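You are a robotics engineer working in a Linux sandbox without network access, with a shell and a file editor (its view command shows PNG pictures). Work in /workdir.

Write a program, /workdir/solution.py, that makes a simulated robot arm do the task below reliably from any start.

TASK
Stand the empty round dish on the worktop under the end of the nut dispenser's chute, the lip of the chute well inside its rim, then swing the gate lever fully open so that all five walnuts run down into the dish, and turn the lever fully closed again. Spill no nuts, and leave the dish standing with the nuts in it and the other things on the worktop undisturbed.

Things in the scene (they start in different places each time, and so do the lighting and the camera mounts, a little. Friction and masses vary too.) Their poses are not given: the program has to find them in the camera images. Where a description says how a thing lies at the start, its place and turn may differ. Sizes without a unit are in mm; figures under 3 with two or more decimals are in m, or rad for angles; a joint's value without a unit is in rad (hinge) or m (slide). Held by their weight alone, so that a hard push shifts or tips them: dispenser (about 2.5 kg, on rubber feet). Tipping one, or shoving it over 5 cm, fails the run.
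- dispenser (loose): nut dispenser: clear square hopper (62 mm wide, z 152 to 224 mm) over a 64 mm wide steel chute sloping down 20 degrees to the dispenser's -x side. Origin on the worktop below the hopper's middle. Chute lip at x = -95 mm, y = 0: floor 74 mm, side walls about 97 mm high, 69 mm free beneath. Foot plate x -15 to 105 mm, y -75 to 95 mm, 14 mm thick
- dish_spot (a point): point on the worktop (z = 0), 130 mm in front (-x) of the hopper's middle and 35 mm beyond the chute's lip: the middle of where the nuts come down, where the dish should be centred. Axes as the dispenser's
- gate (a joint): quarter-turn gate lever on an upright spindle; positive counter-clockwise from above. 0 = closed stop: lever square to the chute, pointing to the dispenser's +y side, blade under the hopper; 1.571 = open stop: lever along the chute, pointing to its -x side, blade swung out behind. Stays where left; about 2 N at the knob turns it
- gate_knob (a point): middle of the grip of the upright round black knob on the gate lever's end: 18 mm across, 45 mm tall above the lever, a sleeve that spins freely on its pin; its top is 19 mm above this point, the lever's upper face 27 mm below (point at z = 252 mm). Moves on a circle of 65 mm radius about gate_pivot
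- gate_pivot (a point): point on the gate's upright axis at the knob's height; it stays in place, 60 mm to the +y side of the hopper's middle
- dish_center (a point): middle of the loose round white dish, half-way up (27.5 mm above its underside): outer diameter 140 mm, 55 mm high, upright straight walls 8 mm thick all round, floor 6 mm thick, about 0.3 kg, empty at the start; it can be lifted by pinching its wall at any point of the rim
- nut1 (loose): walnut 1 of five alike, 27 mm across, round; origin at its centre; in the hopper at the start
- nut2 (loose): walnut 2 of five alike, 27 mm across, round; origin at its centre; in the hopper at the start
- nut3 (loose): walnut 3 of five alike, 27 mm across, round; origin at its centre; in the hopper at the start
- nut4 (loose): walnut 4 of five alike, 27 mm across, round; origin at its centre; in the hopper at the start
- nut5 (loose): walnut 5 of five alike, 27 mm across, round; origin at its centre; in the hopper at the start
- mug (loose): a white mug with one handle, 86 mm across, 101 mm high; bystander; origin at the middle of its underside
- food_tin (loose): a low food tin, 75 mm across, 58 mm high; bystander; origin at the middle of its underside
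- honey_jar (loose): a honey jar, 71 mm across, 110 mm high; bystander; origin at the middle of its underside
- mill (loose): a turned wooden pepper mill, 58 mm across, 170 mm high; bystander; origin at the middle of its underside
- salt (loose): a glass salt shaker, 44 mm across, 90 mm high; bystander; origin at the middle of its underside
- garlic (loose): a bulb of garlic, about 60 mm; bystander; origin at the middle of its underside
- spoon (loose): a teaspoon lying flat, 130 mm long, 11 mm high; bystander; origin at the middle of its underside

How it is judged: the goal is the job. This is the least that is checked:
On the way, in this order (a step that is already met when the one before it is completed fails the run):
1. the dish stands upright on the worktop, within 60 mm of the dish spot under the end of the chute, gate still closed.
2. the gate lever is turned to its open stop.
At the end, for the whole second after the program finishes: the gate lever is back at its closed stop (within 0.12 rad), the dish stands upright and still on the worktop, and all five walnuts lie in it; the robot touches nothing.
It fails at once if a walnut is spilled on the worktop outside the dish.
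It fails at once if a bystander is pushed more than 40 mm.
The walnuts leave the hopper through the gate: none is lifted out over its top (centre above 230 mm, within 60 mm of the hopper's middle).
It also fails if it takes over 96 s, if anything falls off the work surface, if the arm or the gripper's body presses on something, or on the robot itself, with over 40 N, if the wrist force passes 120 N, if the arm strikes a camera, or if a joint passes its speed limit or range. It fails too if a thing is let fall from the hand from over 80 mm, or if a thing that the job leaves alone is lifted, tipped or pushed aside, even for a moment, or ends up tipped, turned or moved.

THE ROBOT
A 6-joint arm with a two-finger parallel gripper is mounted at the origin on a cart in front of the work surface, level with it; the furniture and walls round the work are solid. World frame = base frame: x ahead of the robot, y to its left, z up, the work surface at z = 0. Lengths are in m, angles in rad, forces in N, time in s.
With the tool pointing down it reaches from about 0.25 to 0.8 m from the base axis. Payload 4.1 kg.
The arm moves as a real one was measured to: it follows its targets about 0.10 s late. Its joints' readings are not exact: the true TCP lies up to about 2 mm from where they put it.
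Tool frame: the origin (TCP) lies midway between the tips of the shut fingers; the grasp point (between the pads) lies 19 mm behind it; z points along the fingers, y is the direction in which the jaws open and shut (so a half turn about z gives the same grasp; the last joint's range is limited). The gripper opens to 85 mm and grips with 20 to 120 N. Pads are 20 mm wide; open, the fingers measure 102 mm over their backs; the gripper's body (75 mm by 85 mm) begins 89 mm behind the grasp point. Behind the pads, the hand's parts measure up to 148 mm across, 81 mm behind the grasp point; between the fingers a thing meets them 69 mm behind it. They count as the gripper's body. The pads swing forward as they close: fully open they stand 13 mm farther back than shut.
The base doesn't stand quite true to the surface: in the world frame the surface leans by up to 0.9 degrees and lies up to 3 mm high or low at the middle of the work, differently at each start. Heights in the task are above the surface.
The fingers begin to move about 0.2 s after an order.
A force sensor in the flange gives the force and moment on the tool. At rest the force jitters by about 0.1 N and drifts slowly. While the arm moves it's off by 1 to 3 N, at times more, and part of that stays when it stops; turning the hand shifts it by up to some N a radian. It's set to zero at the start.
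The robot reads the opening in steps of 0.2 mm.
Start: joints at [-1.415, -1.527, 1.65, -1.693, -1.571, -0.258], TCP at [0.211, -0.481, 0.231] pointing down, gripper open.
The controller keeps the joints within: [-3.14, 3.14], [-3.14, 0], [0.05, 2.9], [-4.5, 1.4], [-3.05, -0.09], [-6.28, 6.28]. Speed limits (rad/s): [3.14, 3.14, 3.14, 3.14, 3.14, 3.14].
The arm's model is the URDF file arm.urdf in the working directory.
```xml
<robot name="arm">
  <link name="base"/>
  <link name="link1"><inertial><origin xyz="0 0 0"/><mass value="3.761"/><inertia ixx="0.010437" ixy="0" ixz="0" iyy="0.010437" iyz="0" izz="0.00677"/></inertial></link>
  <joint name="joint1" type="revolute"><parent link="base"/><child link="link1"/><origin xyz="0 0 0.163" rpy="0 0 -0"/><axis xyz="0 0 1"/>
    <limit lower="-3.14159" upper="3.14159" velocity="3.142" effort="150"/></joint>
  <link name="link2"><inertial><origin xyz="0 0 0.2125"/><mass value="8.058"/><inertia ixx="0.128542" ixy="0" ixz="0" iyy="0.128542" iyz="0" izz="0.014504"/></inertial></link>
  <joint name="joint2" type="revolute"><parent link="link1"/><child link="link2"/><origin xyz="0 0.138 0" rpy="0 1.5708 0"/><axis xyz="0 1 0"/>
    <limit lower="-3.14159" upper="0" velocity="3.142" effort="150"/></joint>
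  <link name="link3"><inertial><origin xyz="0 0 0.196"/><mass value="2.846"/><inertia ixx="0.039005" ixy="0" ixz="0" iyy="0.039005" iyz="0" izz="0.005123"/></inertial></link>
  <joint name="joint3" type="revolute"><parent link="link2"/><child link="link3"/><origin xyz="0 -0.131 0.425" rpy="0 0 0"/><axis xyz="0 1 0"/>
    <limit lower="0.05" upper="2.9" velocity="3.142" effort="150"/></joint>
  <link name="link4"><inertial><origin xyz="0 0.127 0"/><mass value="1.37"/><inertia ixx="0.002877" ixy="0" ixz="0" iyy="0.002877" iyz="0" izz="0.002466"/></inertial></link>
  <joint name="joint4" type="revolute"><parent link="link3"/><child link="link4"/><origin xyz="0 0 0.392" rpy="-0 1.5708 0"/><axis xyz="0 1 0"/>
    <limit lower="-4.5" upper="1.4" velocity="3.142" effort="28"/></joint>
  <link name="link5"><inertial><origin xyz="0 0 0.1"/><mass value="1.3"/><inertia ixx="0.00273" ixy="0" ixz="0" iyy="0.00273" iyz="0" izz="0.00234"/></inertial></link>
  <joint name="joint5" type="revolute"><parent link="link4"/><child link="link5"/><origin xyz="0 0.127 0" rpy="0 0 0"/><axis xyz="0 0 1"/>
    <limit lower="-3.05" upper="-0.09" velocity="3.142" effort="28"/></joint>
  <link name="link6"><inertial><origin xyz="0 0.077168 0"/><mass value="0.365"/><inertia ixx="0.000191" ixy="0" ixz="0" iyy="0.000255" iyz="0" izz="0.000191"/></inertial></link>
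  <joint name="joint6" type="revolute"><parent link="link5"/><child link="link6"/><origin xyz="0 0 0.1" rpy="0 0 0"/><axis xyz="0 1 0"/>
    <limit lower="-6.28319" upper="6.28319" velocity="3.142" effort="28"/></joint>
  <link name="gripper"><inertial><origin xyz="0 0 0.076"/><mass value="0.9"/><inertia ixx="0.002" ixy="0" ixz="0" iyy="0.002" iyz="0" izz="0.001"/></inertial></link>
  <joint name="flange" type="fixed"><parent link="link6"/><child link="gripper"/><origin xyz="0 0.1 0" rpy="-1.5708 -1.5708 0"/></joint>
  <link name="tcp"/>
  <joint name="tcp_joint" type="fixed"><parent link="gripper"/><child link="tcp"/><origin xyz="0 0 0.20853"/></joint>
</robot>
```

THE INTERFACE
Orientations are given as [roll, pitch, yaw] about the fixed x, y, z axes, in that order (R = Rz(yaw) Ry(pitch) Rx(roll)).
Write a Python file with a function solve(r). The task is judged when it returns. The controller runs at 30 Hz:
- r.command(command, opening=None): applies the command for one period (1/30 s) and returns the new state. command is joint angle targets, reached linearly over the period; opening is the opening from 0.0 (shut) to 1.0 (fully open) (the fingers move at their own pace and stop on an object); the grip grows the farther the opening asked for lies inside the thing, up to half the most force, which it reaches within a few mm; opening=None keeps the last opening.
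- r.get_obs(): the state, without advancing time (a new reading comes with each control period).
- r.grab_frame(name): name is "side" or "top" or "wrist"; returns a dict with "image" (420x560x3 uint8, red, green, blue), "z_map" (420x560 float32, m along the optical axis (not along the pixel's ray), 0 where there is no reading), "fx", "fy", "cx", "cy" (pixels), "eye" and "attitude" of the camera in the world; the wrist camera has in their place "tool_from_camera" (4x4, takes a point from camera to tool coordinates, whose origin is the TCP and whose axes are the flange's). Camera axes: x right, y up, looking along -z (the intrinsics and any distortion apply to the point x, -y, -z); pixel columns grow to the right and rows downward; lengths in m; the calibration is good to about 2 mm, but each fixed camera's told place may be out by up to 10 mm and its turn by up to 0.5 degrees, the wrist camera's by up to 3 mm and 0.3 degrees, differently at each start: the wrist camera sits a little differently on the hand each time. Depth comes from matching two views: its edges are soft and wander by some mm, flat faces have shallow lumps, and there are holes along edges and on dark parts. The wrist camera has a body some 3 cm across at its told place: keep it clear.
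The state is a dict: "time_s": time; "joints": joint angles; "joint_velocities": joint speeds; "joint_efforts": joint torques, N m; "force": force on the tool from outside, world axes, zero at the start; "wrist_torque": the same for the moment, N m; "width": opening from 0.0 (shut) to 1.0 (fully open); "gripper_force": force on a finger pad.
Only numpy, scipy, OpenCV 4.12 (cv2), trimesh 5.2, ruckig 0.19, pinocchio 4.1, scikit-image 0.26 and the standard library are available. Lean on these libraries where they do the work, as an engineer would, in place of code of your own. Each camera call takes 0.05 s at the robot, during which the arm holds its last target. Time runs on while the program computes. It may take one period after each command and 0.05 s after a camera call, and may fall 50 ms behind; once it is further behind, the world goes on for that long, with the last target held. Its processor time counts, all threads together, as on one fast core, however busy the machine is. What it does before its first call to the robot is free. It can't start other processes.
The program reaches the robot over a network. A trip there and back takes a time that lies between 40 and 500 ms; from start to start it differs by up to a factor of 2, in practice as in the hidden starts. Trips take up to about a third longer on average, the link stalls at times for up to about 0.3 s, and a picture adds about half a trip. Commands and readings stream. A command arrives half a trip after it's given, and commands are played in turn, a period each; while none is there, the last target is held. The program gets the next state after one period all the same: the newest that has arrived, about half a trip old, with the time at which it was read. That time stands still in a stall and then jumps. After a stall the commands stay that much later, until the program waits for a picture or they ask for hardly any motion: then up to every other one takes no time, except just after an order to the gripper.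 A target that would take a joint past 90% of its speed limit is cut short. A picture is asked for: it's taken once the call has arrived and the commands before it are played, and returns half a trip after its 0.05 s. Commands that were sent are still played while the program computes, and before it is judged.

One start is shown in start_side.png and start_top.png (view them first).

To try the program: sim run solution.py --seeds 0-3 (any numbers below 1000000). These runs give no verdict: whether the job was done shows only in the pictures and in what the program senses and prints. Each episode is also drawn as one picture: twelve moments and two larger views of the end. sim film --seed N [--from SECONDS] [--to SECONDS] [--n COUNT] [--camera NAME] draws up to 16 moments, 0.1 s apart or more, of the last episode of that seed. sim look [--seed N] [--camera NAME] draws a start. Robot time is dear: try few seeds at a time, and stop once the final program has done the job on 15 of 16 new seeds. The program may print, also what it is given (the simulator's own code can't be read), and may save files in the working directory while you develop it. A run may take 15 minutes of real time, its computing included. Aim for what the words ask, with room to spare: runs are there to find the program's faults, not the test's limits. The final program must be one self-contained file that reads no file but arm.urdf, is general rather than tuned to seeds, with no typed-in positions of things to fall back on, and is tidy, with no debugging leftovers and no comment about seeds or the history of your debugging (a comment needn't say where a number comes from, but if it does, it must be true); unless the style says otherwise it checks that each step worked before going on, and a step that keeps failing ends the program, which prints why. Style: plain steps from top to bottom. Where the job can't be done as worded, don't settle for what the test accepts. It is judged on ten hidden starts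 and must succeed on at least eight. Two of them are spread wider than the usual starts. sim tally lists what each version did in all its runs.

View /workdir/start_side.png

View /workdir/start_top.png

```bash
cd /workdir; ls -la; sim --help; sim run --help; sim look --help; sim film --help; nproc; python --version
```

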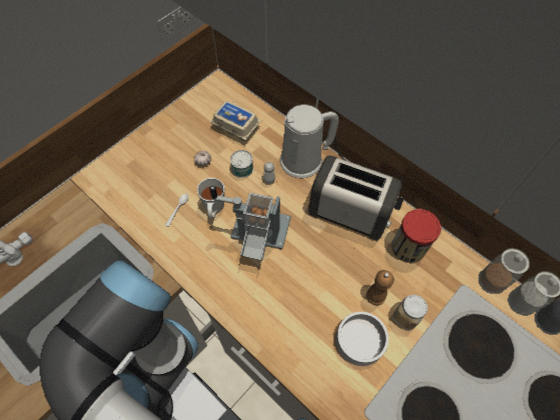

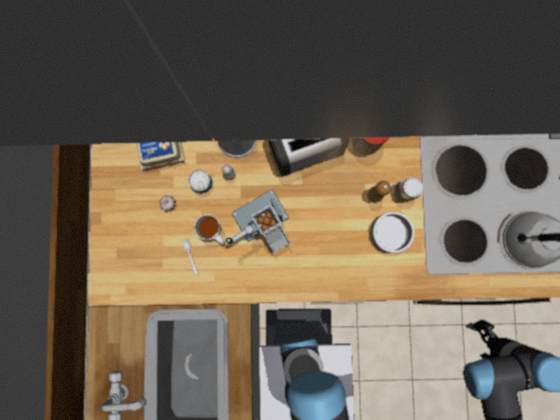

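```text
total 772
drwxr-xr-x  3 agent agent   4096 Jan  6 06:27 .
drwxr-xr-x 23 root  root    4096 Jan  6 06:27 ..
-rw-r--r--  1 agent agent   2854 Jan  1  1970 arm.urdf
drwxr-xr-x  2 agent agent   4096 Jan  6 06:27 pics
-rw-r--r--  1 agent agent 388411 Jan  1  1970 start_side.png
-rw-r--r--  1 agent agent 381420 Jan  1  1970 start_top.png
usage: sim [-h] {run,look,film,tally} ...

positional arguments:
  {run,look,film,tally}

options:
  -h, --help            show this help message and exit
usage: sim run [-h] [--seeds SEEDS] [--film] program

positional arguments:
  program

options:
  -h, --help     show this help message and exit
  --seeds SEEDS
  --film
usage: sim look [-h] [--seed SEED] [--camera CAMERA]

options:
  -h, --help       show this help message and exit
  --seed SEED
  --camera CAMERA
usage: sim film [-h] [--seed SEED] [--from START] [--to STOP] [--n N]
                [--camera CAMERA]

options:
  -h, --help       show this help message and exit
  --seed SEED
  --from START
  --to STOP
  --n N
  --camera CAMERA
4
Python 3.13.15
```

```bash
cd /workdir; mkdir -p data; cat > cap.py <<'E'
import pickle, time, numpy as np
def solve(r):
    o=r.get_obs(); print(o)
    d={n:r.grab_frame(n) for n in ("side","top","wrist")}
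    d['obs']=o
    for n in ("side","top","wrist"):
        print(n,{k:v for k,v in d[n].items() if k not in('image','z_map')})
    print(r.get_obs()['time_s'])
    pickle.dump(d,open('data/cap_%d.pkl'%time.time_ns(),'wb'))
E
sim run cap.py --seeds 0-1; ls data pics; for s in 2 3 4 5 6 7; do sim look --seed $s; done
```

```text
seed 0: ran (2.58 s)
  peaks (forces smoothed over 0.04 s; joint_speed as a share of its limit): {'wrist_N': 0.02, 'joint_speed': 0.0}
  printed:
    {'time_s': 0.0, 'joints': array([-1.415124, -1.527108,  1.649652, -1.693188, -1.5708  , -0.258168]), 'joint_velocities': array([ 0.00074252, -0.00041422, -0.00100697, -0.00132087, -0.00048276,
           -0.00020092]), 'joint_efforts': array([-1.46702811e-01, -2.45729368e+01, -2.29881113e+01, -2.53219976e+00,
           -4.33237224e-03,  3.07247069e-03]), 'force': array([0., 0., 0.]), 'wrist_torque': array([-6.07989976e-05, -8.55461320e-04,  5.17477449e-04]), 'gripper_force': 0.0, 'width': 0.9994730679156908}
    side {'fx': 461.97419150710425, 'fy': 461.97419150710425, 'cx': 275.8885099141824, 'cy': 217.33556465073104, 'eye': array([ 0.12583023, -0.3409466 ,  1.32665112]), 'attitude': array([ 0.47767117,  0.02280951, -0.89731681])}
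    top {'fx': 414.2158101022777, 'fy': 414.2158101022777, 'cx': 280.07407313057456, 'cy': 216.90489260424073, 'eye': array([0.49545693, 0.07385695, 1.47705652]), 'attitude': array([ 0.08391252,  0.00695648, -1.57096625])}
    wrist {'fx': 290.491710430182, 'fy': 290.491710430182, 'cx': 279.1075454803725, 'cy': 212.32543495156114, 'tool_from_camera': array([[-5.63711051e-04,  9.68655052e-01,  2.48409085e-01,
             7.42150807e-02],
           [ 9.99999712e-01,  4.19889615e-04,  6.31952299e-04,
            -1.47031951e-02],
           [ 5.07839392e-04,  2.48409369e-01, -9.68655009e-01,
            -1.87975141e-01],
           [ 0.00000000e+00,  0.00000000e+00,  0.00000000e+00,
             1.00000000e+00]])}
    1.1333
seed 1: ran (2.64 s)
  peaks (forces smoothed over 0.04 s; joint_speed as a share of its limit): {'wrist_N': 0.03, 'joint_speed': 0.0}
  printed:
    {'time_s': 0.0, 'joints': array([-1.4151  , -1.527084,  1.649604, -1.693224, -1.570788, -0.258084]), 'joint_velocities': array([-0.00044066,  0.0003046 , -0.00081761, -0.00045458,  0.00159134,
            0.00100846]), 'joint_efforts': array([ 3.05846680e-01, -2.48741650e+01, -2.29530052e+01, -2.51878935e+00,
            2.67269216e-02,  7.16796332e-03]), 'force': array([0., 0., 0.]), 'wrist_torque': array([0.00991528, 0.00660981, 0.00373619]), 'gripper_force': 0.0, 'width': 0.9994730679156908}
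    side {'fx': 461.97419150710425, 'fy': 461.97419150710425, 'cx': 275.8885099141824, 'cy': 217.33556465073104, 'eye': array([ 0.16000202, -0.32416811,  1.35658289]), 'attitude': array([ 0.43472224,  0.01206008, -0.88482753])}
    top {'fx': 414.2158101022777, 'fy': 414.2158101022777, 'cx': 280.07407313057456, 'cy': 216.90489260424073, 'eye': array([0.50812351, 0.0782128 , 1.4676342 ]), 'attitude': array([ 0.04757618, -0.00387278, -1.58989625])}
    wrist {'fx': 290.491710430182, 'fy': 290.491710430182, 'cx': 279.1075454803725, 'cy': 212.32543495156114, 'tool_from_camera': array([[-5.63711051e-04,  9.68655052e-01,  2.48409085e-01,
             7.42152498e-02],
           [ 9.99999712e-01,  4.19889615e-04,  6.31952299e-04,
            -1.47048550e-02],
           [ 5.07839392e-04,  2.48409369e-01, -9.68655009e-01,
            -1.87974166e-01],
           [ 0.00000000e+00,  0.00000000e+00,  0.00000000e+00,
             1.00000000e+00]])}
    1.2167
2 run
data:
cap_1799216910356608069.pkl
cap_1799216911247663003.pkl

pics:
picture: /workdir/pics/look_1.png
picture: /workdir/pics/look_2.png
picture: /workdir/pics/look_3.png
picture: /workdir/pics/look_4.png
picture: /workdir/pics/look_5.png
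picture: /workdir/pics/look_6.png
```

```bash
cd /workdir; python -c "
import cv2,numpy as np
ims=[cv2.imread(f'pics/look_{i}.png') for i in range(1,7)]
print(ims[0].shape)
cv2.imwrite('pics/m.png',np.vstack([np.hstack(ims[i:i+2]) for i in (0,2,4)]))
"; sim look --seed 2 --camera foo; python -c "import matplotlib"
```

View /workdir/pics/m.png

```text
(420, 560, 3)
refused: cameras: side, top, wrist
Traceback (most recent call last):
  File "<string>", line 1, in <module>
    import matplotlib
ModuleNotFoundError: No module named 'matplotlib'
```

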